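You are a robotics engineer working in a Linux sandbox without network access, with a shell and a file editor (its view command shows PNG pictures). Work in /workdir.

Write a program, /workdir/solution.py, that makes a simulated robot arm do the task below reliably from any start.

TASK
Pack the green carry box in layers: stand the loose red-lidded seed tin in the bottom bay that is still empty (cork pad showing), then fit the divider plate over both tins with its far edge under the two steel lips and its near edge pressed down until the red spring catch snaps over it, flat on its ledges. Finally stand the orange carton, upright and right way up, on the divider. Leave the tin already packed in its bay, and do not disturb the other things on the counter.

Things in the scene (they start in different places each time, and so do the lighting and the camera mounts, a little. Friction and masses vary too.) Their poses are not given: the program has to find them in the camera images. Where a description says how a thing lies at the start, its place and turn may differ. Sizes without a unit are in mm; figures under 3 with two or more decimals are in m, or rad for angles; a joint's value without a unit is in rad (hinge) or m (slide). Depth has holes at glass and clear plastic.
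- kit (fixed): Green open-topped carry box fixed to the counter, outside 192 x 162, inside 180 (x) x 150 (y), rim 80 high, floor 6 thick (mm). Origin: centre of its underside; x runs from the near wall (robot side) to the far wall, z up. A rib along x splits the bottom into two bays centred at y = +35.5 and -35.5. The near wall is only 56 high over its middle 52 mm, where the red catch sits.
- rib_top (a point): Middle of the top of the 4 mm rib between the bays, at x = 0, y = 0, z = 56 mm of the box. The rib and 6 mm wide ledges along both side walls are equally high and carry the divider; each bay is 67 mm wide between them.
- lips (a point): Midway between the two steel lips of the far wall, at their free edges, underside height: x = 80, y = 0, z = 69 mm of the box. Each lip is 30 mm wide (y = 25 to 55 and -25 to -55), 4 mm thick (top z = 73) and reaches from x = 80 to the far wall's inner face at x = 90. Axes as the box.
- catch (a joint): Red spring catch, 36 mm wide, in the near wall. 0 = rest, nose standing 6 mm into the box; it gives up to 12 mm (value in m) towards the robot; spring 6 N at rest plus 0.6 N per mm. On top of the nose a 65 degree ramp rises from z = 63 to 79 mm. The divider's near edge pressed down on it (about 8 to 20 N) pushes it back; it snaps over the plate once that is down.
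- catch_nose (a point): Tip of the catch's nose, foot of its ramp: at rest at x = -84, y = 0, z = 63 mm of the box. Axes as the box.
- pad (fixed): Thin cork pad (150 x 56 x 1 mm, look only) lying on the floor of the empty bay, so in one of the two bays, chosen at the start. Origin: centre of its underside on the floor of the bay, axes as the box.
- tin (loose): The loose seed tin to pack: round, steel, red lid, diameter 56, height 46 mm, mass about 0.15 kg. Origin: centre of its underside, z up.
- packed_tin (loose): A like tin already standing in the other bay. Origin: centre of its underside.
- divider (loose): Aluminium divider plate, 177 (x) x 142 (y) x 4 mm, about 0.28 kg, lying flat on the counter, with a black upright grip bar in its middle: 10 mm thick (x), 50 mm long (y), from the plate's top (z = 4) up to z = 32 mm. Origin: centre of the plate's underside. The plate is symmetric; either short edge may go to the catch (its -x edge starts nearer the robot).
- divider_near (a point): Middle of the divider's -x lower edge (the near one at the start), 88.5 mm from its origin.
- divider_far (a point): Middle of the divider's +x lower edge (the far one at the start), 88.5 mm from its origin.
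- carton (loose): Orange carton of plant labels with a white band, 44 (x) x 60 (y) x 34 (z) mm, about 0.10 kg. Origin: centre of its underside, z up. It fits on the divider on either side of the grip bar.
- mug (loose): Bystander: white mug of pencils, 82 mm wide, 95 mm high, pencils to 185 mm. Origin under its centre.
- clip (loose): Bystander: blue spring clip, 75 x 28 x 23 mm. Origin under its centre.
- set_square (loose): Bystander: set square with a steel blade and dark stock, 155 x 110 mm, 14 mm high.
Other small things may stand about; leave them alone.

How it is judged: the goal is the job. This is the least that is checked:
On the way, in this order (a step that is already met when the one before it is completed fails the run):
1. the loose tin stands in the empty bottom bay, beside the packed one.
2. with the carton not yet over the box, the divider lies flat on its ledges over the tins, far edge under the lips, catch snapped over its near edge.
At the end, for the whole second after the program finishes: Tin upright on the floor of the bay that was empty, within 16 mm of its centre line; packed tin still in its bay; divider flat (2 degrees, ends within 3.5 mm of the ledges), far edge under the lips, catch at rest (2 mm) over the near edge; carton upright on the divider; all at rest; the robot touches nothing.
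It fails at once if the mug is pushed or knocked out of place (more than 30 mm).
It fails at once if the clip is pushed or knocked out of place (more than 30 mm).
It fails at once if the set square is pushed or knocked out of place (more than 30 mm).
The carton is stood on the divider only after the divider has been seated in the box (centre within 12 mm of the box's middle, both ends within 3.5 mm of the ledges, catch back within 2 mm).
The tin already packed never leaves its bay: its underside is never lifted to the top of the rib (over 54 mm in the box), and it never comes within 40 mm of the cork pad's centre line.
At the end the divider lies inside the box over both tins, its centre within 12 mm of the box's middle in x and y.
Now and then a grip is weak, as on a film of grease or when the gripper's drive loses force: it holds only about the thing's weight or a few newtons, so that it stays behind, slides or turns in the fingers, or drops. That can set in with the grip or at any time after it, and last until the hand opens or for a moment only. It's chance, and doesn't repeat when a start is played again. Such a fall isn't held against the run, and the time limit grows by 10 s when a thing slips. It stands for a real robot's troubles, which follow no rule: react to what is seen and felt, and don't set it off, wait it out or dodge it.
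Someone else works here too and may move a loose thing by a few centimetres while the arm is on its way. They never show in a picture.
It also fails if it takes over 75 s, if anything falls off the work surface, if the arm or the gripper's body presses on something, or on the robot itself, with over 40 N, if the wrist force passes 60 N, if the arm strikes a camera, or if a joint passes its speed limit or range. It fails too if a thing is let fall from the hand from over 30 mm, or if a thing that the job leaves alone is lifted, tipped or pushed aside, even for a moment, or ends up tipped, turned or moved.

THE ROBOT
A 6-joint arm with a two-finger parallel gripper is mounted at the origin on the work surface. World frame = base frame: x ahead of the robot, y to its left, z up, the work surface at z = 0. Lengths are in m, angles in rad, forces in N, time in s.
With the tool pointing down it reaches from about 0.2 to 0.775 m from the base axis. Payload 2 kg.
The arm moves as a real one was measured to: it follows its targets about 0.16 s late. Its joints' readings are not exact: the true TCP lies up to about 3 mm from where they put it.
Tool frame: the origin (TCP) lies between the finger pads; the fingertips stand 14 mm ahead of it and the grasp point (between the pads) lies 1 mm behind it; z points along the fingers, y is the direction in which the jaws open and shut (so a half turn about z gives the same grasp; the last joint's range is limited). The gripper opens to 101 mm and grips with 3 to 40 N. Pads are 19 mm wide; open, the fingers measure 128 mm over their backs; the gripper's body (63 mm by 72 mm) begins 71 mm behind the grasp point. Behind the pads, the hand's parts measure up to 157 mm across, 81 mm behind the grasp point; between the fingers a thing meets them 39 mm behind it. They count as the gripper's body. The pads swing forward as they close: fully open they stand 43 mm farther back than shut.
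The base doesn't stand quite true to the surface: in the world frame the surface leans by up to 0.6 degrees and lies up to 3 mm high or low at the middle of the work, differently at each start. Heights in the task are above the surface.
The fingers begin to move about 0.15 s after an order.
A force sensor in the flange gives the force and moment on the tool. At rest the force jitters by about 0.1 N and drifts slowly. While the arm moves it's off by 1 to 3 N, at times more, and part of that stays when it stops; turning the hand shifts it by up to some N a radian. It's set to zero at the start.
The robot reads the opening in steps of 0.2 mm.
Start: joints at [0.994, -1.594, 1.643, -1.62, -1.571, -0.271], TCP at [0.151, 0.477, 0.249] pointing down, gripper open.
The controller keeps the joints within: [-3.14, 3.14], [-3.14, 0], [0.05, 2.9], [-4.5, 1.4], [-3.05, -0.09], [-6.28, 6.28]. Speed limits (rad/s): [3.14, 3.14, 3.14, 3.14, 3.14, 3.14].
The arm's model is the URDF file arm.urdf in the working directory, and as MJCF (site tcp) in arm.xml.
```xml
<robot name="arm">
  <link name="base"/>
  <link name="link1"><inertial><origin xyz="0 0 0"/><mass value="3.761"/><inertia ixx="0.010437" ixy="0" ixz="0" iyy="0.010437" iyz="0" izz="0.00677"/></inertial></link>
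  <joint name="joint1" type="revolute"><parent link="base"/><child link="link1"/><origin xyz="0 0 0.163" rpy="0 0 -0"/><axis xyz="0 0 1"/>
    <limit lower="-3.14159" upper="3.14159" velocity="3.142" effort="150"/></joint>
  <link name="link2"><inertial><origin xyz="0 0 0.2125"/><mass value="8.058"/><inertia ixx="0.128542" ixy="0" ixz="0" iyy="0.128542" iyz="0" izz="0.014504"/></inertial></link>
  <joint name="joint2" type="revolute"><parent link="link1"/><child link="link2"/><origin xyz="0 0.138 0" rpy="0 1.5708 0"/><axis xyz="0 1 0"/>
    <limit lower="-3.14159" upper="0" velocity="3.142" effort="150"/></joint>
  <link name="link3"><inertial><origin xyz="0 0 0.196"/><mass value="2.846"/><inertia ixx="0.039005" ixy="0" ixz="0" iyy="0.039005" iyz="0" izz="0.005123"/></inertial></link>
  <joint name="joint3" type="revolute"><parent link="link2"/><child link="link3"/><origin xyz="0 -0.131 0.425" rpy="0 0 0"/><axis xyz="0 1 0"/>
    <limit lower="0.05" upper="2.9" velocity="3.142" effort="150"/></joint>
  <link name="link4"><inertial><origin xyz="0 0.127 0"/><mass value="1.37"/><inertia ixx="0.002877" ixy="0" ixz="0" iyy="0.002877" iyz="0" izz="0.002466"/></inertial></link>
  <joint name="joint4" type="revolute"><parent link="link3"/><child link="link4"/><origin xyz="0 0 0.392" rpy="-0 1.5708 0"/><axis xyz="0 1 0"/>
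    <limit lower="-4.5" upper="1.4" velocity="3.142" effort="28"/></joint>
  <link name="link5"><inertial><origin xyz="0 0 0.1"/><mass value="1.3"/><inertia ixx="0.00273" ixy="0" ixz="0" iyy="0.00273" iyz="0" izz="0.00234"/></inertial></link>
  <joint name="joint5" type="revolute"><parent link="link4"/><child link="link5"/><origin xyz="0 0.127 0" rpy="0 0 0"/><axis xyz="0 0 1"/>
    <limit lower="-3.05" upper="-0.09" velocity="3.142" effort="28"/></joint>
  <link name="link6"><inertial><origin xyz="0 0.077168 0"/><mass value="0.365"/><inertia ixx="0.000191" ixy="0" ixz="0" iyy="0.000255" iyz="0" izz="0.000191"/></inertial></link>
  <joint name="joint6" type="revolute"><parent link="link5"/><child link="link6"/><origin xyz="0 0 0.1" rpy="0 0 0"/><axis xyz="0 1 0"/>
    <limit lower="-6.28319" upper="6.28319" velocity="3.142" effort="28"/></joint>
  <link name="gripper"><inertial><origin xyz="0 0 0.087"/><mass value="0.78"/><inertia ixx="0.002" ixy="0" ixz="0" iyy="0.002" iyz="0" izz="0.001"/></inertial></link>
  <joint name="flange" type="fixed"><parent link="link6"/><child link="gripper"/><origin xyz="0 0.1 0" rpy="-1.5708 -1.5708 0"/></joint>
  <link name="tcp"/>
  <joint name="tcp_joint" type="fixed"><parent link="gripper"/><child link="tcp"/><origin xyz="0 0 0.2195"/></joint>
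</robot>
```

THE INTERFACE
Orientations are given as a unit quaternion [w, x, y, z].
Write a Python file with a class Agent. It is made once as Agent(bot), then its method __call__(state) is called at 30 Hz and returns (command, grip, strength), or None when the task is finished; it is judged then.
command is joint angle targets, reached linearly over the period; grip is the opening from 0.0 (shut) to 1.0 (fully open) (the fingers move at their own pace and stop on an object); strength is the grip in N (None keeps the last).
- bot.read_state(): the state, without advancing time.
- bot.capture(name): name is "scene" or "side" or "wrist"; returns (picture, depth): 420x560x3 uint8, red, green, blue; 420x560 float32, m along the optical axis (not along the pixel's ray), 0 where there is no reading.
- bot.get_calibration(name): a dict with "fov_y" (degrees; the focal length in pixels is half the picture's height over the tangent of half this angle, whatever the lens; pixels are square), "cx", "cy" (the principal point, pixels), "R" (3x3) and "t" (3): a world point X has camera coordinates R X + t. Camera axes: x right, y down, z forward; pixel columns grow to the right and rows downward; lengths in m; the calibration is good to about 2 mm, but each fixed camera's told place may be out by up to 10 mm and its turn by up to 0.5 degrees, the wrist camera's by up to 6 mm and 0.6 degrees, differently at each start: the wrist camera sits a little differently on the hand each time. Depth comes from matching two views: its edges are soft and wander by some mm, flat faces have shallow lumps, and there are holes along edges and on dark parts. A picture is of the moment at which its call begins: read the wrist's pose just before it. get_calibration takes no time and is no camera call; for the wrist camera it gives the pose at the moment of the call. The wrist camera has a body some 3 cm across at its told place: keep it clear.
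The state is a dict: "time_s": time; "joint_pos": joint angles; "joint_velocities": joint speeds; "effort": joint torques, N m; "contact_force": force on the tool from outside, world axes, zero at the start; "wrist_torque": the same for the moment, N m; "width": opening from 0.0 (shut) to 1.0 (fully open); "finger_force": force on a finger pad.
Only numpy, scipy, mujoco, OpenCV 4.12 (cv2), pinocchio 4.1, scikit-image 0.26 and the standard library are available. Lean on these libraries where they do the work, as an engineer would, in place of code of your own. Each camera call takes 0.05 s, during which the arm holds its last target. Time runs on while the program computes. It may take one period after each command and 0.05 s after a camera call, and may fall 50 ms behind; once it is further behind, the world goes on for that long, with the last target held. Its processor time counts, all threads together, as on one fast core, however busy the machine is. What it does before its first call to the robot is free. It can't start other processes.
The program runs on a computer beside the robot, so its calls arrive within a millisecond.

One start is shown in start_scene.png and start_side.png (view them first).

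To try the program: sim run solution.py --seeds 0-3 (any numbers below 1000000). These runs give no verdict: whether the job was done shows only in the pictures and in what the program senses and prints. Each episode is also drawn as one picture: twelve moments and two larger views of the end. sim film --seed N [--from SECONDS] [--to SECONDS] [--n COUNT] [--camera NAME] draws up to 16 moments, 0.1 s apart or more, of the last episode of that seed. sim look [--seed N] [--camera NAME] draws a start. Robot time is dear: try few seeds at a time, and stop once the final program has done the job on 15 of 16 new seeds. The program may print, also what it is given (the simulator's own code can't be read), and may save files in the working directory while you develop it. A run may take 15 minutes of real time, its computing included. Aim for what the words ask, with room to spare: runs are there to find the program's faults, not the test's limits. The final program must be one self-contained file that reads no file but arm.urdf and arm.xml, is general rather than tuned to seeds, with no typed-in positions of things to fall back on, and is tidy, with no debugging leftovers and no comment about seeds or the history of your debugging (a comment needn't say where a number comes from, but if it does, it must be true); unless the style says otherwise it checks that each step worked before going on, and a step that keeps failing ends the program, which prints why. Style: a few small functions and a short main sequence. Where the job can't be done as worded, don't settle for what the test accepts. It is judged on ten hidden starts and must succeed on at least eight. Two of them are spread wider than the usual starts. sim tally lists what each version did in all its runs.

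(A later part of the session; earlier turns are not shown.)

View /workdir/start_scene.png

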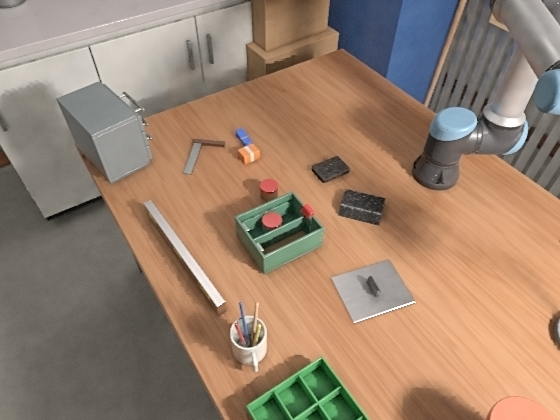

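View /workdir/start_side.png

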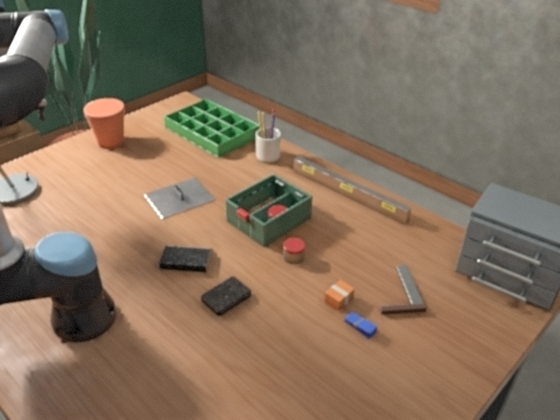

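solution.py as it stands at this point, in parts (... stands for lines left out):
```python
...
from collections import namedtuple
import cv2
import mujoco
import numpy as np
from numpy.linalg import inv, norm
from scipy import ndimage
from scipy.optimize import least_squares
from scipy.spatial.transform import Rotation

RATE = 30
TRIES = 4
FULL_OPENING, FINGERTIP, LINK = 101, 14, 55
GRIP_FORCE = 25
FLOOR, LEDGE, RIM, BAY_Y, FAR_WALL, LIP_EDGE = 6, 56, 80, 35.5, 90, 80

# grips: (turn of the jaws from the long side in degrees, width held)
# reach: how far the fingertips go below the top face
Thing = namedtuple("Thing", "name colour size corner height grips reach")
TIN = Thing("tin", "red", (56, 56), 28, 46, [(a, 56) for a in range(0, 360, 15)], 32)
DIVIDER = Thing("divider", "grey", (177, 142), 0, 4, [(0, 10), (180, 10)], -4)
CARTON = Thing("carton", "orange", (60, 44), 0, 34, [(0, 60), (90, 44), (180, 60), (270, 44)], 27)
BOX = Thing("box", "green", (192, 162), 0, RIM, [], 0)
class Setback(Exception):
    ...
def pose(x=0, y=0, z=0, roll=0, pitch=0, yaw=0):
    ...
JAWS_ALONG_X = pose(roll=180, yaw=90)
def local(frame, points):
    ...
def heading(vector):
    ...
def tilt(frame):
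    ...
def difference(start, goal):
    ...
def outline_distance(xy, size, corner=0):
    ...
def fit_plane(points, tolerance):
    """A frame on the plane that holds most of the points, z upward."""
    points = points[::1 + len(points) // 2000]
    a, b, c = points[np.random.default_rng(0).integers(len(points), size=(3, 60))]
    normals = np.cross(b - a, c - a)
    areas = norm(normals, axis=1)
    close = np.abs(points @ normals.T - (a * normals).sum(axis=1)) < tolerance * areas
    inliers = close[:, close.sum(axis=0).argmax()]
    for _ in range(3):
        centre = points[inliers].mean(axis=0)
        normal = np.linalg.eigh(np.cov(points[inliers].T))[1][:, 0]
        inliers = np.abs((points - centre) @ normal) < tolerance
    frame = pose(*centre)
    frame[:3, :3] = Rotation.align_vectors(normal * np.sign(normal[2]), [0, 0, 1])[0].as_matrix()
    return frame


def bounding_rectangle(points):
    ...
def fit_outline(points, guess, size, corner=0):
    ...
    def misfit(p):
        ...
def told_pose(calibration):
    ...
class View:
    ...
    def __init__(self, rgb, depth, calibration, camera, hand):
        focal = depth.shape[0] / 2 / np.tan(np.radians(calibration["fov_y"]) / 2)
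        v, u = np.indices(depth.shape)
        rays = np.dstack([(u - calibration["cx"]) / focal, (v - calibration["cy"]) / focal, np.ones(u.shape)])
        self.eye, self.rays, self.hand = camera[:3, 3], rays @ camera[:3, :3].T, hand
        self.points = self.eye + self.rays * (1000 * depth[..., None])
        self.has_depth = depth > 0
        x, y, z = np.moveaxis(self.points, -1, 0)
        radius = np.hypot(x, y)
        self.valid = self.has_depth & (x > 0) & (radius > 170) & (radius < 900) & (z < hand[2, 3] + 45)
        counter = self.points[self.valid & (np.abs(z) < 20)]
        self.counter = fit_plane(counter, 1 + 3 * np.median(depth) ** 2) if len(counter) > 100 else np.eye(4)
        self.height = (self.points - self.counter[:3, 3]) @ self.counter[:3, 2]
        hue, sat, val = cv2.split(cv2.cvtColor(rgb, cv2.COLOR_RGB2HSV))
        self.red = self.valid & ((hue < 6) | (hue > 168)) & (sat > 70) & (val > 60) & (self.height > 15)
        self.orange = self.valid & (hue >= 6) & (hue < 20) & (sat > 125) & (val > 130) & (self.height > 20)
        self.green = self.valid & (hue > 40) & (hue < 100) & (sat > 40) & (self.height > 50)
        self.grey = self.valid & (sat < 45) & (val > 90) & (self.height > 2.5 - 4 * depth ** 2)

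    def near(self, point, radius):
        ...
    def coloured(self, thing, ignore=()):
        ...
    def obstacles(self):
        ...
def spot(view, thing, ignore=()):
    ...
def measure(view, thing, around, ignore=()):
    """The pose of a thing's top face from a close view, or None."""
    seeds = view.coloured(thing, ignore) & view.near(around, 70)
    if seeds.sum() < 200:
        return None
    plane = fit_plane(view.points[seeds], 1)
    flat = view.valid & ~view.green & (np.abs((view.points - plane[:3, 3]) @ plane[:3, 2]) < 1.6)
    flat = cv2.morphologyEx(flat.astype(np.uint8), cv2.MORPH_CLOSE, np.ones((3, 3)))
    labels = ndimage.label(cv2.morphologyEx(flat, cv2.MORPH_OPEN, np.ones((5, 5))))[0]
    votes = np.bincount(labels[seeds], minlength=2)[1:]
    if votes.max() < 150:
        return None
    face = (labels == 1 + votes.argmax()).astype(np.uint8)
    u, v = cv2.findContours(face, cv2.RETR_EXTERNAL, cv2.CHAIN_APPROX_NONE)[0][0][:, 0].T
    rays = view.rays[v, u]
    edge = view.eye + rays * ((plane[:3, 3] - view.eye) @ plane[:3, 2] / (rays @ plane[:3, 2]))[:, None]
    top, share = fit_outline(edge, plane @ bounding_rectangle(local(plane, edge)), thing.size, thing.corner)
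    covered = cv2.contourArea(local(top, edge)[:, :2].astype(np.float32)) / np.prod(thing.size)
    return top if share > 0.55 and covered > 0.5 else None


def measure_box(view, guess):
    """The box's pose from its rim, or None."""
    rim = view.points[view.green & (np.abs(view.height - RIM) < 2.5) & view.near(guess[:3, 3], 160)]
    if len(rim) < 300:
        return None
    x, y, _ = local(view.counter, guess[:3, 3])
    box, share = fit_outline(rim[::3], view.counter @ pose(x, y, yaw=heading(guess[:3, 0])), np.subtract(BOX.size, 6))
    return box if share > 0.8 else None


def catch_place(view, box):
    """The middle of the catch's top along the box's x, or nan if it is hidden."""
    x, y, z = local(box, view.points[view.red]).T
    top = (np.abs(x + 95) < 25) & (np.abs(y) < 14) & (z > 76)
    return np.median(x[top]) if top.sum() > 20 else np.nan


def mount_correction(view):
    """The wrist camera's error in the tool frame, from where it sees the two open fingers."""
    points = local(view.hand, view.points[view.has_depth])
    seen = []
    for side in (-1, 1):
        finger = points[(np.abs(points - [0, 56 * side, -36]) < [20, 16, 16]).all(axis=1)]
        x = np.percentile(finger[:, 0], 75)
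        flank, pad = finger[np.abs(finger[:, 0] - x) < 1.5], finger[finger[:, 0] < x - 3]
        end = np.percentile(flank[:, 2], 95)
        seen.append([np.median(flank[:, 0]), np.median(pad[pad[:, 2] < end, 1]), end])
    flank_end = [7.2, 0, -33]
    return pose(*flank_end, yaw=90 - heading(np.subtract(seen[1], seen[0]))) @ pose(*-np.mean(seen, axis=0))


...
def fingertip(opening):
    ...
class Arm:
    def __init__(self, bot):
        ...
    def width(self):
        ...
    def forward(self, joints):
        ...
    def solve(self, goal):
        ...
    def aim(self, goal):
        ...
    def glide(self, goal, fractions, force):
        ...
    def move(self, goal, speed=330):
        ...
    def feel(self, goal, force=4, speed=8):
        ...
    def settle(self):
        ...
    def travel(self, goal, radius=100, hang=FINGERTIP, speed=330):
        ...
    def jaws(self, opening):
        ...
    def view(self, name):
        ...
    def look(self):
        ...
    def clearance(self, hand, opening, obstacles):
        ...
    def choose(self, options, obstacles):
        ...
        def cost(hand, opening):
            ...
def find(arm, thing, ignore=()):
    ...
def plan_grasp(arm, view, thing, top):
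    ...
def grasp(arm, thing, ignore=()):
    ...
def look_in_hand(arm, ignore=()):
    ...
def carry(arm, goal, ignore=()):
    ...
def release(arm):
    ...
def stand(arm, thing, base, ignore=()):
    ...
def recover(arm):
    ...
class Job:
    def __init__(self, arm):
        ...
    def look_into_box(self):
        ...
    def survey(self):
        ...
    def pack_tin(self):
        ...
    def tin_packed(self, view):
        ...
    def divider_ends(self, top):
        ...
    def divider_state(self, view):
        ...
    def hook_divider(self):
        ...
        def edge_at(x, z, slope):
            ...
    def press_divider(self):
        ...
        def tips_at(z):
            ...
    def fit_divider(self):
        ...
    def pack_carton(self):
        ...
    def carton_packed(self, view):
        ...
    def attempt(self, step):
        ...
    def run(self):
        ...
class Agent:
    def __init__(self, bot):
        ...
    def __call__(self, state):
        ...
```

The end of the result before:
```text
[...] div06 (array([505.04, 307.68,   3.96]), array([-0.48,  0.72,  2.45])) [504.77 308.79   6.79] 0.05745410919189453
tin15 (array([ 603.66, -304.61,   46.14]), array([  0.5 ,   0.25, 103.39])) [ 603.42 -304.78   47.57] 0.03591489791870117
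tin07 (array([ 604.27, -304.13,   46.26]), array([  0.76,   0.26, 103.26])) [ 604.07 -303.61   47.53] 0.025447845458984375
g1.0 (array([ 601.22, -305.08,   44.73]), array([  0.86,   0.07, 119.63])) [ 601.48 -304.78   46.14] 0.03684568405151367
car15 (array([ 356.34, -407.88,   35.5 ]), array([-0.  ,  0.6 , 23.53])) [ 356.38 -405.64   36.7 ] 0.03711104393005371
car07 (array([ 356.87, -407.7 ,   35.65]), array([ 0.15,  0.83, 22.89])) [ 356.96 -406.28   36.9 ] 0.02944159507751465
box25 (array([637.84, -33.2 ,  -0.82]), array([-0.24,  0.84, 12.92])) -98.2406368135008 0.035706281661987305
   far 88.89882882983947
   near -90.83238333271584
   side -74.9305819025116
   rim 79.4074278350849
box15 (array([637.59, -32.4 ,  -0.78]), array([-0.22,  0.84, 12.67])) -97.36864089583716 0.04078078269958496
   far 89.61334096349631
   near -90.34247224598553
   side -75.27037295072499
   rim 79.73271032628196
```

```bash
cd /workdir && python - <<'EOF'
s=open('solution.py').read()
old=s[s.index('def measure_box'):s.index('def catch_place')]
new='''def measure_box(view, guess):
    """The box's pose from its rim, refined on the inner faces of its walls, or None."""
    green = view.green & view.near(guess[:3, 3], 160)
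    rim = view.points[green & (np.abs(view.height - RIM) < 2.5)]
    if len(rim) < 300:
        return None
    x, y, _ = local(view.counter, guess[:3, 3])
    box, share = fit_outline(rim[::3], view.counter @ pose(x, y, yaw=heading(guess[:3, 0])), np.add(BOX.size, INSIDE) / 2)
    walls = view.points[green & (np.abs(view.height - RIM + 11) < 7)]
    walls = walls[np.abs(outline_distance(local(box, walls)[:, :2], INSIDE)) < 2.5]
    return fit_outline(walls, box, INSIDE)[0] if share > 0.8 and len(walls) > 100 else None


'''
s=s.replace(old,new).replace("FLOOR, LEDGE, RIM, BAY_Y,","INSIDE = (180, 150)\nFLOOR, LEDGE, RIM, BAY_Y,")
open('solution.py','w').write(s)
EOF
python dev/off.py | tail -10
cat > dev/hook.py <<'EOF'

# ======== dev recording ========
import pickle, time as _t, sys as _s, hashlib
np.set_printoptions(precision=1, suppress=True, linewidth=200)
_rec = {'views': [], 'log': []}
_now = [0]
def _show(T):
    return None if T is None else '%s %s' % (T[:3, 3], np.round(Rotation.from_matrix(T[:3, :3]).as_euler('xyz', degrees=True), 2).tolist())
_V = View.__init__
def _vi(self, rgb, depth, cal, cam, hand):
    _rec['views'].append((_now[0], rgb, depth.astype(np.float32), cal, cam, hand)); _V(self, rgb, depth, cal, cam, hand)
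View.__init__ = _vi
_job = [None]
_m = measure
def measure(view, thing, around, ignore=()):
    r = _m(view, thing, around, ignore)
    if VERBOSE:
        b = _job[0].box
        print('%.1f v%d %s box:' % (_now[0], len(_rec['views']) - 1, thing.name), None if r is None else _show(inv(b) @ r), ' hand:', None if r is None else _show(inv(view.hand) @ r))
    return r
_mc = mount_correction
def mount_correction(v):
    r = _mc(v); print('mount', _show(r)); return r
_mb = measure_box
def measure_box(v, g):
    r = _mb(v, g); print('box', _show(r), 'guess', _show(g)); return r
_cp = catch_place
def catch_place(v, b):
    r = _cp(v, b)
    if VERBOSE: print('  catch %.1f' % r)
    return r
_feel = Arm.feel
def _f(self, goal, *a, **k):
    r = yield from _feel(self, goal, *a, **k)
    if VERBOSE: print('%.1f feel' % _now[0], r, 'left', _job[0].box[:3, :3].T @ (goal[:3, 3] - self.target[:3, 3]))
    return r
Arm.feel = _f
_J = Job.__init__
def _ji(self, arm): _J(self, arm); _job[0] = self
Job.__init__ = _ji
_call = Agent.__call__
def _c(self, state):
    _now[0] = state['time_s']
    r = _call(self, state)
    a = self.arm
    _rec['log'].append(np.r_[state['time_s'], a.target[:3, 3], a.forward(state['joint_pos'])[:3, 3], state['contact_force'], a.width, a.opening, state['finger_force'], state['joint_pos']])
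    if r is None or (state['time_s'] > 74 and len(_rec['log']) % 30 == 0):
        tag = hashlib.md5(_rec['views'][0][1].tobytes()).hexdigest()[:6]
        _rec['box'] = _job[0].box
        if r is None: print('rec', tag)
        pickle.dump(_rec, open('/workdir/dev/rec_%s.pkl' % tag, 'wb'))
    return r
Agent.__call__ = _c
VERBOSE = True
EOF
cat > dev/go.sh <<'EOF'
cd /workdir; cat solution.py dev/hook.py > dev/recorded.py; sim run dev/recorded.py --seeds $1
EOF
bash dev/go.sh 1
```

```text
box25 (array([636.83, -33.47,  -0.81]), array([-0.24,  0.84, 12.51])) -97.14996772820396 0.036267757415771484
   far 89.95789319402924
   near -89.84516850551475
   side -74.87614557687978
   rim 79.40742783508489
box15 (array([637.26, -32.83,  -0.78]), array([-0.22,  0.84, 12.59])) -96.90505044797206 0.050627946853637695
   far 89.99923801720419
   near -89.95173086076001
   side -74.92276177623125
   rim 79.73271032628197
seed 1: stopped at 75.00 s: out of time (75.0 s, 4.18 s of it while the program computed)
  peaks (forces smoothed over 0.04 s; joint_speed as a share of its limit): {'wrist_N': 6.37, 'joint_speed': 0.52}
  printed:
    mount [-0.1  4.5  1.5] [0.0, 0.0, 0.26]
    box [636.9 -32.8  -0.8] [-0.22, 0.88, 12.52] guess [649.  -30.3   0. ] [0.0, 0.0, 9.74]
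      catch -96.5
    3.9 v4 tin box: None  hand: None
    5.3 v6 tin box: [ -92.3 -258.2   44.5] [-0.02, 0.06, 61.3]  hand: [  0.9 -10.6 112.1] [-179.36, -0.68, 25.91]
    6.2 v7 tin box: [ -92.1 -257.8   44.7] [0.14, 0.13, 75.99]  hand: [ 0.5  0.1 22.3] [-179.86, -0.07, 0.35]
    8.6 v8 tin box: [ -92.7 -257.4   84.1] [0.26, 0.05, 2.3]  hand: [  0.3  -0.2 -27.4] [-179.68, 0.14, 43.69]
    10.4 v9 tin box: [ -1.4 -35.9 146.4] [0.04, 0.22, 45.54]  hand: [  0.4  -0.  -27.4] [-179.67, -0.08, 44.43]
    12.7 feel True left [ 0.1 -0.1 -3.3]
    14.4 v10 tin box: [ -1.2 -36.8  52.3] [0.21, -0.24, 89.64]  hand: [-21.7  -1.3 132.5] [-179.78, 0.25, 0.36]
    14.7 v11 divider box: None  hand: None
    16.3 v13 divider box: [-54.7 360.5   5.4] [-0.13, -0.22, -10.13]  hand: [ -3.8  -9.8 116.1] [179.49, -0.6, 100.14]
    17.1 v14 divider box: [-55.  360.6   5.4] [-0.09, -0.1, -10.07]  hand: [ 0.1 -0.3 67.7] [-179.96, -0.11, 90.02]
    19.4 v15 divider box: [-55.8 360.5  45. ] [-0.16, -0.03, -10.04]  hand: [ 0.1 -0.1 17.5] [179.95, -0.04, 89.97]
    21.6 v16 divider box: [-13.5  -0.  117. ] [0.03, 10.01, 0.01]  hand: [ 0.  -0.  17.6] [179.96, -0.03, 89.96]
    24.8 feel True left [ 1.4 -0.   0.3]
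    25.9 feel False left [0. 0. 0.]
    27.2 v17 divider box: [ 1.8 -0.  66.2] [-0.05, 4.06, -0.02]  hand: [ 14.9   1.7 118.5] [179.96, -4.03, 90.01]
    31.7 feel False left [0. 0. 0.]
    32.8 v18 divider box: [ 2.   0.3 60. ] [-0.01, -0.05, 0.06]  hand: [ 15.2   2.1 124.8] [179.99, 0.05, 89.94]
      catch -96.7
    32.8 v19 carton box: None  hand: None
    34.8 v21 carton box: [-355.1 -305.8   29.8] [0.55, -0.04, 10.34]  hand: [ -1.7  -8.2 108.1] [-179.51, -0.86, 79.65]
    35.8 v22 carton box: [-354.4 -305.5   29.8] [0.11, -0.11, 10.2]  hand: [ 0.1  0.8 26.1] [179.55, 0.07, 90.1]
    38.0 v23 carton box: [-355.2 -305.7   69.4] [0.17, -0.05, 10.31]  hand: [  0.   -0.3 -24. ] [-179.94, -0.06, 89.89]
    40.6 v24 carton box: [-66.9  -0.1 115. ] [-89.08, -0.67, 90.72]  hand: [21.2 -0.2 -5.1] [90.96, 0.6, 89.13]
    40.6 s, pack_carton: the carton has turned in the fingers
    46.0 feel False left [0. 0. 0.]
    47.6 v25 carton box: None  hand: None
    48.7 v27 carton box: [-355.  -306.1   29.9] [0.34, -0.31, 10.23]  hand: [  7.1  -6.5 102.5] [-179.74, -0.59, 89.97]
    49.6 v28 carton box: [-354.9 -305.6   29.9] [-0.01, -0.14, 10.37]  hand: [ 0.4  0.2 26.1] [179.65, -0.17, 89.86]
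    51.9 v29 carton box: [-355.7 -305.7   69.4] [0.25, -0.01, 10.29]  hand: [  0.1  -0.2 -24. ] [-179.74, -0.13, 90.09]
    54.3 v30 carton box: [-66.9  -0.3 115.1] [-89.41, 0.02, 90.38]  hand: [21.2 -0.3 -5.2] [90.84, -0.16, 89.66]
    54.3 s, pack_carton: the carton has turned in the fingers
    59.7 feel False left [0. 0. 0.]
    61.3 v31 carton box: None  hand: None
    62.3 v33 carton box: [-355.7 -306.    29.7] [0.41, -0.25, 10.0]  hand: [  3.9  -5.6 101.8] [-179.67, -0.65, 90.37]
    63.2 v34 carton box: [-355.5 -305.8   29.8] [0.27, -0.06, 9.82]  hand: [ 0.2  0.3 26. ] [179.86, -0.19, 90.19]
    65.5 v35 carton box: [-356.2 -305.9   69.4] [0.35, -0.04, 9.74]  hand: [  0.   -0.1 -24. ] [-179.92, -0.02, 90.08]
    68.0 v36 carton box: [-66.8  -0.3 115.1] [-90.01, -0.19, 90.49]  hand: [21.1 -0.2 -5.2] [90.06, 0.16, 89.56]
    68.0 s, pack_carton: the carton has turned in the fingers
    73.5 feel False left [0. 0. 0.]
seed 1 drawn, picture: /workdir/pics/film_3_1.png
1 run
```

```bash
cd /workdir && cat > dev/sheet.py <<'EOF'
import pickle,sys,numpy as np,cv2
r=pickle.load(open('dev/rec_%s.pkl'%sys.argv[1],'rb'))
ims=[]
for i in map(int,sys.argv[2:]):
    im=r['views'][i][1][...,::-1].copy();cv2.putText(im,'v%d %.1f'%(i,r['views'][i][0]),(5,20),0,.6,(0,255,255),2);ims.append(im)
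while len(ims)%3: ims.append(ims[0]*0)
cv2.imwrite('dev/a.png',np.vstack([np.hstack(ims[i:i+3]) for i in range(0,len(ims),3)]))
EOF
cat > dev/log.py <<'EOF'
import pickle,sys,numpy as np
np.set_printoptions(precision=1,suppress=True,linewidth=200)
r=pickle.load(open('dev/rec_%s.pkl'%sys.argv[1],'rb'));L=np.array(r['log']);B=r['box']
a,b,s=float(sys.argv[2]),float(sys.argv[3]),int(sys.argv[4])
for x in L[(L[:,0]>=a)&(L[:,0]<=b)][::s]: print('%.2f'%x[0],(x[1:4]-B[:3,3])@B[:3,:3],(x[4:7]-B[:3,3])@B[:3,:3],'F',x[7:10]@B[:3,:3],'w',x[10:13])
EOF
t=$(ls dev/rec_* | sed 's/.*rec_//;s/.pkl//'); echo $t; python dev/sheet.py $t 8 9 10 15 16 17 18 23 24; python dev/log.py $t 24 32 3
```

View /workdir/dev/a.png

```text
ed0ae5
24.02 [ 5.  -0.  96.1] [ 4.1  0.  95.9] F [ 3.2  2.3 -3.3] w [ 9.2  0.  23.3]
24.12 [ 5.5 -0.  96.1] [ 4.5  0.  95.9] F [ 3.2  1.9 -3.4] w [ 9.2  0.  23.3]
24.22 [ 6.  -0.  96.1] [ 5.   0.1 95.9] F [ 3.   2.4 -3. ] w [ 9.2  0.  23.3]
24.32 [ 6.5 -0.  96.1] [ 5.5  0.  95.9] F [ 2.8  1.8 -3.1] w [ 9.2  0.  23.3]
24.42 [ 7.  -0.  96.1] [ 6.   0.  95.9] F [ 2.9  2.4 -3.1] w [ 9.2  0.  23.3]
24.52 [ 7.5 -0.  96.1] [ 6.5  0.  95.9] F [ 3.1  2.5 -3.4] w [ 9.2  0.  23.3]
24.62 [ 8.  -0.  96.1] [ 6.9  0.  95.9] F [ 1.6  2.  -3.1] w [ 9.2  0.  23.3]
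24.72 [ 8.4 -0.  96.1] [ 7.1  0.  95.8] F [-0.6  2.4 -2.4] w [ 9.2  0.  23.3]
24.82 [ 6.1 -0.  93.8] [ 7.3 -0.  95.7] F [-2.2  2.2 -2. ] w [ 9.2  0.  23.3]
24.92 [ 5.6 -0.  92.9] [ 6.8 -0.  94.8] F [ 0.8  2.3 -2.5] w [ 9.2  0.  23.3]
25.02 [ 5.6 -0.  92.9] [ 6.   0.1 93.4] F [ 3.   1.9 -2.9] w [ 9.2  0.  23.3]
25.12 [ 5.4 -0.  92.3] [ 5.6  0.  93. ] F [ 3.3  2.  -2.7] w [ 9.2  0.  23.3]
25.22 [ 5.2 -0.  91.4] [ 5.5  0.1 92.5] F [ 3.5  2.4 -2.6] w [ 9.2  0.  23.3]
25.32 [ 4.9 -0.  90.4] [ 5.3  0.1 91.8] F [ 3.6  2.2 -2.4] w [ 9.2  0.  23.3]
25.42 [ 4.6 -0.  89.5] [ 5.   0.  90.9] F [ 2.8  2.3 -2.5] w [ 9.2  0.  23.3]
25.52 [ 4.4 -0.  88.6] [ 4.8  0.  90. ] F [ 3.   2.3 -3. ] w [ 9.2  0.  23.3]
25.62 [ 4.1 -0.  87.6] [ 4.5  0.  89.1] F [ 3.3  2.2 -2.8] w [ 9.2  0.  23.3]
25.72 [ 3.9 -0.  86.7] [ 4.2  0.1 88.2] F [ 3.4  2.2 -2.8] w [ 9.2  0.  23.3]
25.82 [ 3.9 -0.  86.7] [ 4.   0.  87.3] F [ 2.8  2.4 -2.5] w [ 9.2  0.  23.3]
25.92 [ 3.9 -0.  86.7] [ 3.8  0.  86.8] F [ 3.   2.3 -2.6] w [ 9.2 25.2 23.3]
26.02 [ 3.9 -0.  86.7] [ 3.7  0.  86.6] F [ 3.1  2.2 -2.6] w [ 9.2 25.2 23.3]
26.12 [ 3.9 -0.  86.7] [ 3.8  0.  86.6] F [ 3.1  1.9 -0.3] w [14.1 25.2  0. ]
26.22 [ 3.9 -0.  87.1] [ 3.9 -0.  86.7] F [ 3.   2.1 -0.3] w [24.9 25.2  0. ]
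26.32 [  5.2  -0.  102.5] [ 3.8  0.  86.9] F [ 3.2  2.1 -0.8] w [25.1 25.2  0. ]
26.42 [  7.5  -0.  128.4] [ 4.1  0.2 92.5] F [ 2.2  1.8 -2.4] w [25.1 25.2  0. ]
26.52 [  8.2  -0.1 136.5] [  5.9  -0.  110.2] F [ 3.5  1.7 -0.6] w [25.1 25.2  0. ]
26.62 [  6.9  -2.5 144.4] [  7.9  -0.3 127.2] F [3.3 2.1 0.3] w [25.1 25.2  0. ]
26.72 [  2.6 -10.3 169.6] [  7.7  -1.  136.4] F [ 3.1  2.8 -1.7] w [25.1 25.2  0. ]
26.82 [  0.1 -14.9 184.6] [  5.4  -5.1 152. ] F [ 2.5  1.9 -1. ] w [25.1 25.2  0. ]
26.92 [  0. -15. 185.] [  2.6 -11.  171.3] F [1.8 2.  1.5] w [25.1 25.2  0. ]
27.02 [  0. -15. 185.] [  0.9 -13.9 181.2] F [2.5 2.2 0.9] w [25.1 25.2  0. ]
27.12 [  0. -15. 185.] [  0.3 -14.7 184. ] F [2.6 1.8 0.4] w [25.1 25.2  0. ]
27.22 [ -0.2 -14.9 184.8] [  0.1 -14.9 184.7] F [ 2.7  1.6 -0.2] w [25.1  0.   0. ]
27.51 [-10.1 -12.4 174.4] [ -0.1 -15.  184.9] F [3.  1.8 0.1] w [25.1  0.   0. ]
27.61 [-33.2  -6.4 150.1] [ -3.7 -14.2 181. ] F [4.4 2.  1.9] w [20.2  0.   0. ]
27.71 [-53.1  -1.3 129.1] [-17.2 -10.9 166.6] F [3.5 2.  1.4] w [7.3 0.  0. ]
27.81 [-58.  -0. 124.] [-36.7  -5.8 145.9] F [ 0.9  2.1 -0.2] w [0. 0. 0.]
27.91 [-58.   -0.  121.3] [-50.6  -2.  131.6] F [ 1.3  2.3 -1.1] w [-0.  0.  0.]
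28.01 [-58.   -0.  110.3] [-55.8  -0.6 125.4] F [2.6 1.7 0.9] w [-0.  0.  0.]
28.11 [-58.    0.   97.5] [-57.2  -0.3 118.2] F [2.9 2.3 1.1] w [-0.  0.  0.]
28.21 [-58.    0.   92.1] [-57.7  -0.1 107.3] F [ 2.8  2.5 -0. ] w [-0.  0.  0.]
28.31 [-58.  -0.  92.] [-58.    0.   97.9] F [ 2.5  2.2 -0.4] w [-0.  0.  0.]
28.41 [-58.  -0.  92.] [-58.1  -0.   93.7] F [ 2.6  1.6 -0.3] w [-0.  0.  0.]
28.51 [-58.  -0.  92.] [-58.   -0.   92.5] F [2.6 1.7 0.5] w [-0.  0.  0.]
28.61 [-58.   -0.   91.6] [-58.   -0.   92.1] F [2.5 1.6 0.4] w [-0.  0.  0.]
28.71 [-58.  -0.  91.] [-58.    0.   91.9] F [2.4 1.9 0. ] w [-0.  0.  0.]
28.81 [-58.   -0.   90.4] [-58.    0.   91.4] F [2.7 1.6 0.3] w [-0.  0.  0.]
28.91 [-58.    0.   89.8] [-58.    0.   90.9] F [2.6 1.9 0.1] w [-0.  0.  0.]
29.01 [-58.    0.   89.2] [-58.    0.   90.3] F [2.9 2.3 0.3] w [-0.  0.  0.]
29.11 [-58.    0.   88.6] [-58.    0.   89.7] F [ 3.   2.3 -0. ] w [-0.  0.  0.]
29.21 [-58.  -0.  88.] [-58.   -0.   89.1] F [2.9 2.3 0. ] w [-0.  0.  0.]
29.31 [-58.   -0.   87.4] [-58.    0.   88.5] F [2.5 2.2 0.4] w [-0.  0.  0.]
29.41 [-58.   -0.   86.8] [-58.   -0.   87.9] F [2.5 2.4 0.2] w [-0.  0.  0.]
29.51 [-58.    0.   86.2] [-58.    0.   87.3] F [2.7 2.3 0.4] w [-0.  0.  0.]
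29.61 [-58.   -0.   85.6] [-58.   -0.   86.7] F [2.8 2.1 0.6] w [-0.  0.  0.]
29.71 [-58.  -0.  85.] [-58.   -0.   86.1] F [2.8 2.  0.5] w [-0.  0.  0.]
29.81 [-58.   -0.   84.4] [-58.    0.   85.5] F [2.3 2.  0.2] w [-0.  0.  0.]
29.91 [-58.   -0.   83.8] [-58.   -0.   84.9] F [2.7 1.9 0.2] w [-0.  0.  0.]
30.01 [-58.    0.   83.3] [-58.   -0.   84.5] F [1.8 2.6 3.6] w [0.  0.  1.5]
30.11 [-58.    0.   82.7] [-57.9  -0.   84. ] F [0.5 2.7 5.1] w [0.  0.  2.2]
30.21 [-58.   -0.   82.1] [-58.   -0.1  83.4] F [0.8 3.1 4.6] w [0.  0.  2.2]
30.31 [-58.   -0.   81.5] [-57.9  -0.   82.9] F [0.3 3.1 5. ] w [0.  0.  2.3]
30.41 [-58.   -0.   80.9] [-58.   -0.1  82.2] F [0.6 3.3 5.3] w [0.  0.  2.4]
30.51 [-58.   -0.   80.3] [-58.   -0.1  81.7] F [0.7 3.2 5.2] w [0.  0.  2.5]
30.61 [-58.    0.   79.7] [-58.   -0.   81.1] F [0.3 3.6 5.7] w [0.  0.  2.6]
30.71 [-58.    0.   79.1] [-58.   -0.   80.5] F [-0.1  3.5  5.8] w [0.  0.  2.6]
30.81 [-58.   -0.   78.5] [-58.   -0.   79.9] F [-0.3  3.3  6.1] w [0.  0.  2.7]
30.91 [-58.   -0.   77.9] [-58.   -0.   79.2] F [3.2 2.1 0.2] w [0. 0. 0.]
31.01 [-58.   -0.   77.3] [-58.   -0.   78.4] F [2.5 2.2 1.1] w [0.  0.  0.4]
31.11 [-58.   -0.   76.7] [-58.   -0.   77.8] F [2.4 2.4 0.8] w [0.  0.  0.4]
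31.21 [-58.    0.   76.1] [-58.   -0.   77.2] F [2.2 2.5 1.1] w [0.  0.  0.4]
31.31 [-58.   -0.   75.5] [-58.    0.   76.6] F [1.9 2.  1.1] w [0.  0.  0.4]
31.41 [-58.   -0.   74.9] [-58.   0.  76.] F [2.6 1.6 0.5] w [-0.  0.  0.]
31.51 [-58.   -0.   74.5] [-58.   -0.   75.4] F [2.2 1.9 0.4] w [-0.  0.  0.]
31.61 [-58.   -0.   74.5] [-58.   -0.   74.8] F [2.  1.8 0.5] w [-0.  0.  0.]
31.71 [-58.   -0.   77.4] [-58.    0.   74.6] F [2.3 2.1 0.1] w [-0.  0.  0.]
31.81 [-58.   -0.   99.3] [-58.1   0.1  75.4] F [ 1.9  2.2 -1. ] w [-0.  0.  0.]
31.91 [-58.   -0.  121.1] [-58.3   0.2  85.1] F [ 2.9  2.2 -1.8] w [-0.  0.  0.]
```

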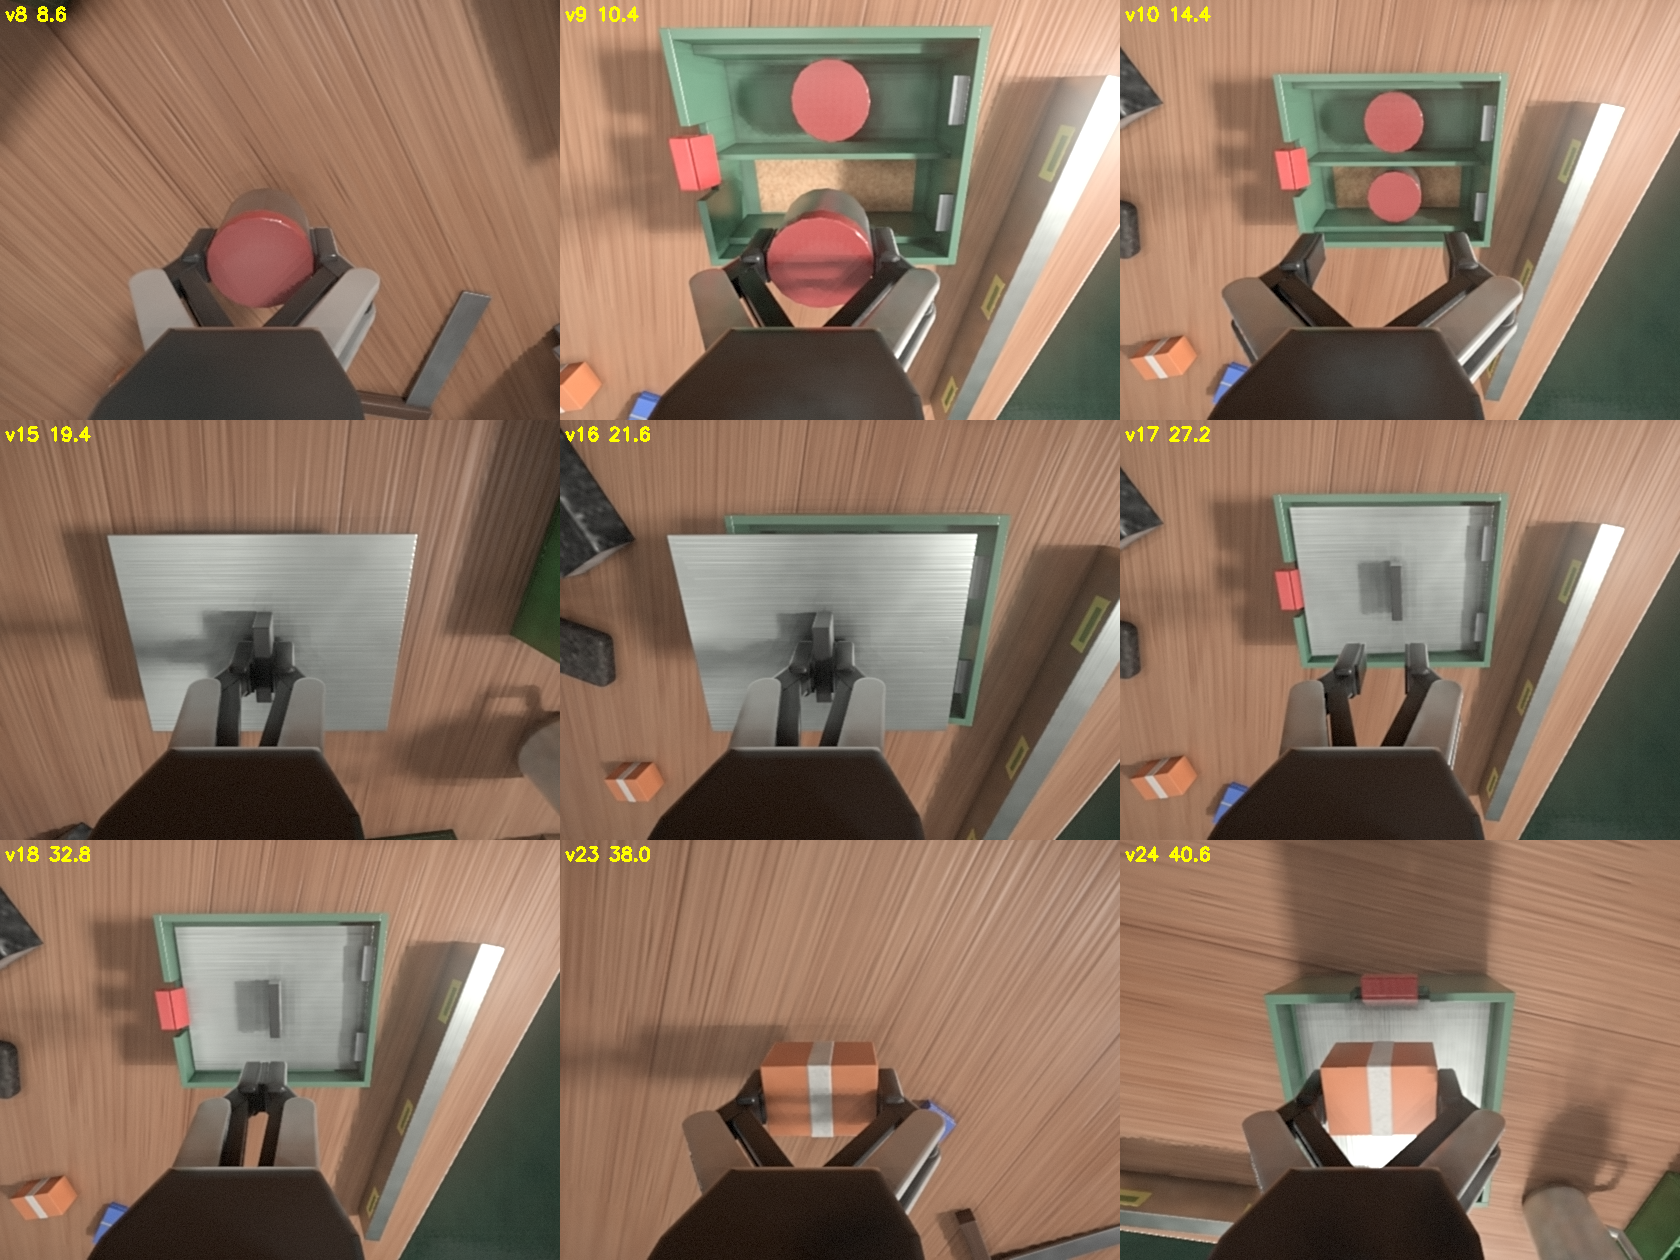

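```bash
cd /workdir && python - <<'EOF'
s=open('solution.py').read()
s=s.replace('''    """A frame on the plane that holds most of the points, z upward."""''','''    """A frame on the upward-facing plane that holds most of the points, or None."""''')
s=s.replace('''    inliers = close[:, close.sum(axis=0).argmax()]
''','''    close &= np.abs(normals[:, 2]) > 0.75 * areas
    inliers = close[:, close.sum(axis=0).argmax()]
    if inliers.sum() < 50:
        return None
''')
s=s.replace('''    plane = fit_plane(view.points[seeds], 1)
''','''    plane = fit_plane(view.points[seeds], 1)
    if plane is None:
        return None
''')
s=s.replace("(sat > 125) & (val > 130) & (self.height > 20)","(sat > 95) & (val > 110) & (self.height > 22)")
open('solution.py','w').write(s)
EOF
cat >> dev/hook.py <<'EOF'
HALF_TURN = True
_sv = Job.survey
def survey(self):
    yield from _sv(self)
    if HALF_TURN:
        a = self.arm
        for z in (185, 120):
          for turn in (0, 90, 180):
            yield from a.move(self.box @ pose(z=z, yaw=turn if z > 150 else 180 - turn) @ JAWS_ALONG_X @ pose(x=-15))
            v = yield from a.look()
            b = _mb(v, self.box); print('turn', z, turn, None if b is None else _show(inv(self.box) @ b))
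Job.survey = survey
EOF
bash dev/go.sh 2-3
```

```text
seed 2: ran (51.11 s, 3.62 s of it while the program computed)
  peaks (forces smoothed over 0.04 s; joint_speed as a share of its limit): {'wrist_N': 8.35, 'joint_speed': 0.69}; upsets: ['tin was moved 19 mm at 12.8 s']
  printed:
    mount [ 2.2 -0.2  0.1] [0.0, 0.0, -0.34]
    box [550.8  11.3  -0.7] [0.14, -0.17, -11.65] guess [567.9  17.9   0. ] [0.0, 0.0, -13.46]
      catch -96.3
    turn 185 0 [ 0.1  0.2 -0. ] [0.02, 0.01, -0.11]
    turn 185 90 [1.5 4.6 0.2] [0.36, 0.34, -0.1]
    turn 185 180 [-2.9  6.1  0.2] [0.01, 0.66, -0.09]
    turn 120 0 [-2.2  6.5  0.2] [0.01, 0.68, -0.07]
    turn 120 90 [1.7 4.5 0.3] [0.35, 0.36, -0.1]
    turn 120 180 [-0.1  0.5  0. ] [0.0, 0.0, -0.09]
    12.0 v11 tin box: None  hand: None
    13.4 v13 tin box: [  10.2 -287.8   45.2] [-0.19, 0.0, -179.64]  hand: [-10.9  25.1 107.7] [179.67, -0.17, -90.36]
    14.3 v14 tin box: [  10.5 -287.4   45.3] [0.17, 0.08, 105.44]  hand: [ 0.3  0.5 22.4] [-179.79, -0.27, -0.14]
    16.5 v15 tin box: [  11.1 -287.    84.9] [-0.14, -0.21, 162.35]  hand: [  0.1   0.6 -27.6] [179.71, 0.1, -56.9]
    18.4 v16 tin box: [ -0.3 -35.4 146.7] [-0.21, -0.05, 139.07]  hand: [  0.1   0.1 -27.6] [179.51, 0.18, -49.05]
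    20.6 feel True left [ 0.   0.  -3.5]
    22.2 v17 tin box: [  0.7 -37.   52.4] [0.07, -0.24, 90.27]  hand: [-21.9   0.7 132.4] [-179.92, 0.24, -0.27]
    22.4 v18 divider box: None  hand: None
    23.9 v20 divider box: [-103.2  273.8    5.9] [-0.14, -0.13, 22.78]  hand: [-11.5   6.9 118.8] [179.92, 0.35, 67.23]
    24.7 v21 divider box: [-102.3  274.6    5.8] [-0.01, -0.17, 22.72]  hand: [ 0.4  1.2 67.7] [-179.86, 0.06, 89.89]
    27.2 v22 divider box: [-102.   274.8   45.5] [-0.01, -0.29, 22.98]  hand: [ 0.1  0.4 17.5] [-180.0, 0.16, 89.74]
    29.1 v23 divider box: [-13.6  -0.  117.1] [-0.0, -9.98, -179.98]  hand: [-0.1  0.5 17.4] [180.0, -0.21, -90.28]
    32.0 feel True left [2.6 0.  0.3]
    33.1 feel False left [0. 0. 0.]
    34.4 v24 divider box: [ 1.7 -0.3 66. ] [-0.01, -3.88, 179.95]  hand: [ 14.6   1.7 118.8] [179.99, 3.86, -89.95]
    38.8 feel False left [0. 0. 0.]
    39.9 v25 divider box: [ 1.5 -0.1 59.9] [0.08, 0.01, 179.85]  hand: [ 14.9   1.6 124.9] [-179.92, -0.01, -89.85]
      catch -96.6
    39.9 v26 carton box: None  hand: None
    41.1 v28 carton box: [  95.3 -220.6   33.2] [-0.23, 0.11, 105.51]  hand: [ -8.7   5.4 105.4] [179.57, -0.02, -15.52]
    41.9 v29 carton box: [  95.6 -220.    33.4] [-0.13, -0.09, 105.8]  hand: [ 0.5  0.5 31. ] [-179.91, 0.19, -0.35]
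    44.2 v30 carton box: [  95.8 -219.5   73. ] [0.08, -0.35, 106.07]  hand: [  0.3   0.3 -19. ] [-179.79, 0.26, -0.27]
    45.9 v31 carton box: [-44.8  -0.2 134.8] [-0.1, 0.12, 179.79]  hand: [  0.3   0.2 -19. ] [-179.89, 0.13, -0.14]
    47.5 feel True left [ 0.  -0.  -3.5]
    49.5 v32 carton box: [-45.6  -2.7  94.2] [0.19, -0.06, -179.68]  hand: [ 12.5 -45.4  90.5] [-179.81, 0.06, -89.97]
    Packed: tin in its bay, divider seated, carton on top.
    rec ff858b
seed 3: ran (54.19 s, 5.56 s of it while the program computed)
  peaks (forces smoothed over 0.04 s; joint_speed as a share of its limit): {'wrist_N': 8.78, 'joint_speed': 0.71}; upsets: ['tin was moved 25 mm at 11.8 s']
  printed:
    mount [-2.8  0.4  2.7] [0.0, 0.0, -0.03]
    box [515.9 -28.   -3.2] [-0.2, -0.07, 2.15] guess [521.6 -26.3   0. ] [0.0, 0.0, -0.69]
      catch -96.8
    turn 185 0 [ 0.2 -0.2 -0.1] [-0.03, -0.01, 0.06]
    turn 185 90 [4.5 2.8 0.1] [-0.06, -0.4, 0.07]
    turn 185 180 [1.5 7.  0. ] [0.32, -0.46, 0.05]
    turn 120 0 [1.6 7.1 0.2] [0.32, -0.46, 0.06]
    turn 120 90 [4.6 3.3 0.2] [-0.06, -0.43, -0.01]
    turn 120 180 [0.8 0.4 0. ] [-0.02, -0.02, 0.03]
    13.7 v10 tin box: None  hand: None
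    15.1 v12 tin box: [  -7.1 -261.6   45.3] [0.07, -0.13, 89.98]  hand: [ -3.5  -6.3 114.4] [180.0, -0.07, 0.01]
    15.9 v13 tin box: [  -6.8 -261.    45.5] [0.36, -0.08, 76.52]  hand: [ 0.6  0.2 22.4] [-179.75, -0.03, -1.48]
    18.2 v14 tin box: [  -6.6 -260.4   85. ] [0.24, 0.11, 15.88]  hand: [  0.7  -0.1 -27.5] [179.98, 0.17, 45.64]
    19.8 v15 tin box: [  0.1 -36.1 149. ] [0.0, 0.04, 44.72]  hand: [  0.7  -0.1 -27.6] [179.96, 0.13, 45.24]
    22.0 feel True left [ 0.  -0.  -3.7]
    23.6 v16 tin box: [ -1.1 -36.9  52.4] [-0.09, -0.29, 90.01]  hand: [-21.8  -1.2 132.3] [179.92, 0.29, -0.01]
    23.8 v17 divider box: None  hand: None
    25.7 v19 divider box: [-78.  452.7   6.5] [-0.26, -0.14, 27.35]  hand: [ -5.4  -3.4 118.4] [179.53, 0.11, 62.65]
    26.5 v20 divider box: [-76.3 453.5   6.5] [-0.37, -0.15, 27.48]  hand: [-0.1  1.9 67.6] [179.89, 0.02, 89.69]
    28.8 v21 divider box: [-76.5 453.3  46.2] [-0.43, 0.01, 27.5]  hand: [ 0.1 -0.1 17.4] [179.93, -0.12, 89.98]
    31.4 v22 divider box: [-13.3   0.1 117.1] [-0.02, 10.06, 0.09]  hand: [ 0.   0.2 17.3] [179.89, -0.16, 89.89]
    34.5 feel True left [ 1.2 -0.   0.3]
    35.7 feel False left [0. 0. 0.]
    37.0 v23 divider box: [ 1.8 -0.  66.2] [-0.01, 4.11, 0.02]  hand: [ 15.    1.7 118.7] [179.99, -4.1, 89.98]
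    41.3 feel False left [0. 0. 0.]
    42.4 v24 divider box: [ 1.7  0.2 59.9] [-0.04, -0.0, -0.0]  hand: [ 15.2   1.9 124.9] [179.96, 0.0, 90.0]
      catch -96.7
    42.4 v25 carton box: None  hand: None
    43.7 v27 carton box: [ 116.  -238.5   34.4] [-0.19, -0.3, 102.45]  hand: [ -2.4  -4.8 112. ] [179.78, 0.09, -12.45]
    44.6 v28 carton box: [ 117.1 -237.8   34.4] [-0.0, 0.07, 102.27]  hand: [ 0.5  1.3 31. ] [-179.82, -0.38, 0.12]
    46.9 v29 carton box: [ 117.1 -237.8   74. ] [0.03, 0.0, 102.67]  hand: [  0.1  -0.  -19. ] [-179.97, 0.06, -0.39]
    48.9 v30 carton box: [-44.8  -0.3 137.3] [-0.02, -0.01, -0.19]  hand: [  0.1   0.1 -19.1] [179.94, -0.04, 179.69]
    50.5 feel True left [-0.   0.  -2.7]
    52.6 v31 carton box: [-47.6  -2.8  94. ] [-0.14, -0.03, -0.86]  hand: [ 12.5 -47.4  90.7] [179.87, 0.03, 91.22]
    Packed: tin in its bay, divider seated, carton on top.
    rec 06ac9f
seed 2 drawn, picture: /workdir/pics/film_5_2.png
seed 3 drawn, picture: /workdir/pics/film_5_3.png
2 run
```

```bash
cd /workdir && sed -i 's/flank_end = \[7.2, 0, -33\]/flank_end = [10.2, 0, -33]/' solution.py && sed -i 's/^HALF_TURN = True/HALF_TURN = False/; s/^VERBOSE = True/VERBOSE = False/' dev/hook.py && bash dev/go.sh 4-9
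```

```text
seed 4: ran (52.73 s, 3.68 s of it while the program computed)
  peaks (forces smoothed over 0.04 s; joint_speed as a share of its limit): {'wrist_N': 7.4, 'joint_speed': 0.7}
  printed:
    mount [-0.1  0.4 -3.4] [0.0, 0.0, 0.45]
    box [547.2  77.9   2.3] [-0.61, 0.59, -12.32] guess [549.2  79.    0. ] [0.0, 0.0, -13.08]
    20.7 s, fit_divider: the divider slipped out of the fingers
    Packed: tin in its bay, divider seated, carton on top.
    rec 4d8509
seed 5: ran (45.28 s, 2.41 s of it while the program computed)
  peaks (forces smoothed over 0.04 s; joint_speed as a share of its limit): {'wrist_N': 7.15, 'joint_speed': 0.71}
  printed:
    mount [-3.1 -0.9 -2.2] [0.0, 0.0, -0.26]
    box [630.4  23.   -0.9] [0.25, 0.14, -6.31] guess [636.9  17.2   0. ] [0.0, 0.0, -8.08]
    Packed: tin in its bay, divider seated, carton on top.
    rec 818bb5
seed 6: ran (44.22 s, 2.82 s of it while the program computed)
  peaks (forces smoothed over 0.04 s; joint_speed as a share of its limit): {'wrist_N': 8.23, 'joint_speed': 0.69}
  printed:
    mount [ 0.4 -1.4  4.3] [0.0, 0.0, 0.22]
    box [577.1  77.5   2.9] [-0.36, 0.78, -3.85] guess [590.5  81.5   0. ] [0.0, 0.0, -3.07]
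    Packed: tin in its bay, divider seated, carton on top.
    rec 9c49fc
seed 7: ran (44.15 s, 2.5 s of it while the program computed)
  peaks (forces smoothed over 0.04 s; joint_speed as a share of its limit): {'wrist_N': 8.01, 'joint_speed': 0.69}
  printed:
    mount [1.  2.2 2. ] [0.0, 0.0, 0.56]
    box [585.2  39.7   1.5] [-0.07, -0.26, -8.24] guess [584.2  90.5   0. ] [0.0, 0.0, 14.3]
    Packed: tin in its bay, divider seated, carton on top.
    rec b3f3f2
seed 8: ran (42.38 s, 0.72 s of it while the program computed)
  peaks (forces smoothed over 0.04 s; joint_speed as a share of its limit): {'wrist_N': 6.78, 'joint_speed': 0.7}; upsets: ['tin was moved 16 mm at 3.5 s']
  printed:
    mount [1.9 2.6 1.9] [0.0, 0.0, -0.31]
    box [560.8  63.1  -1. ] [-0.33, 0.07, 8.17] guess [564.2  49.6   0. ] [0.0, 0.0, 7.36]
    Packed: tin in its bay, divider seated, carton on top.
    rec 02127a
seed 9: ran (42.66 s, 1.21 s of it while the program computed)
  peaks (forces smoothed over 0.04 s; joint_speed as a share of its limit): {'wrist_N': 8.19, 'joint_speed': 0.7}; upsets: ['tin was moved 22 mm at 3.3 s']
  printed:
    mount [ 0.6 -1.9  2.3] [0.0, 0.0, 0.01]
    box [612.2  18.9  -1.9] [0.03, 0.52, 7.76] guess [609.7  23.1   0. ] [0.0, 0.0, 7.34]
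    Packed: tin in its bay, divider seated, carton on top.
    rec d487a6
seed 4 drawn, picture: /workdir/pics/film_11_4.png
seed 5 drawn, picture: /workdir/pics/film_11_5.png
seed 6 drawn, picture: /workdir/pics/film_11_6.png
seed 7 drawn, picture: /workdir/pics/film_11_7.png
seed 8 drawn, picture: /workdir/pics/film_11_8.png
seed 9 drawn, picture: /workdir/pics/film_11_9.png
6 run
```

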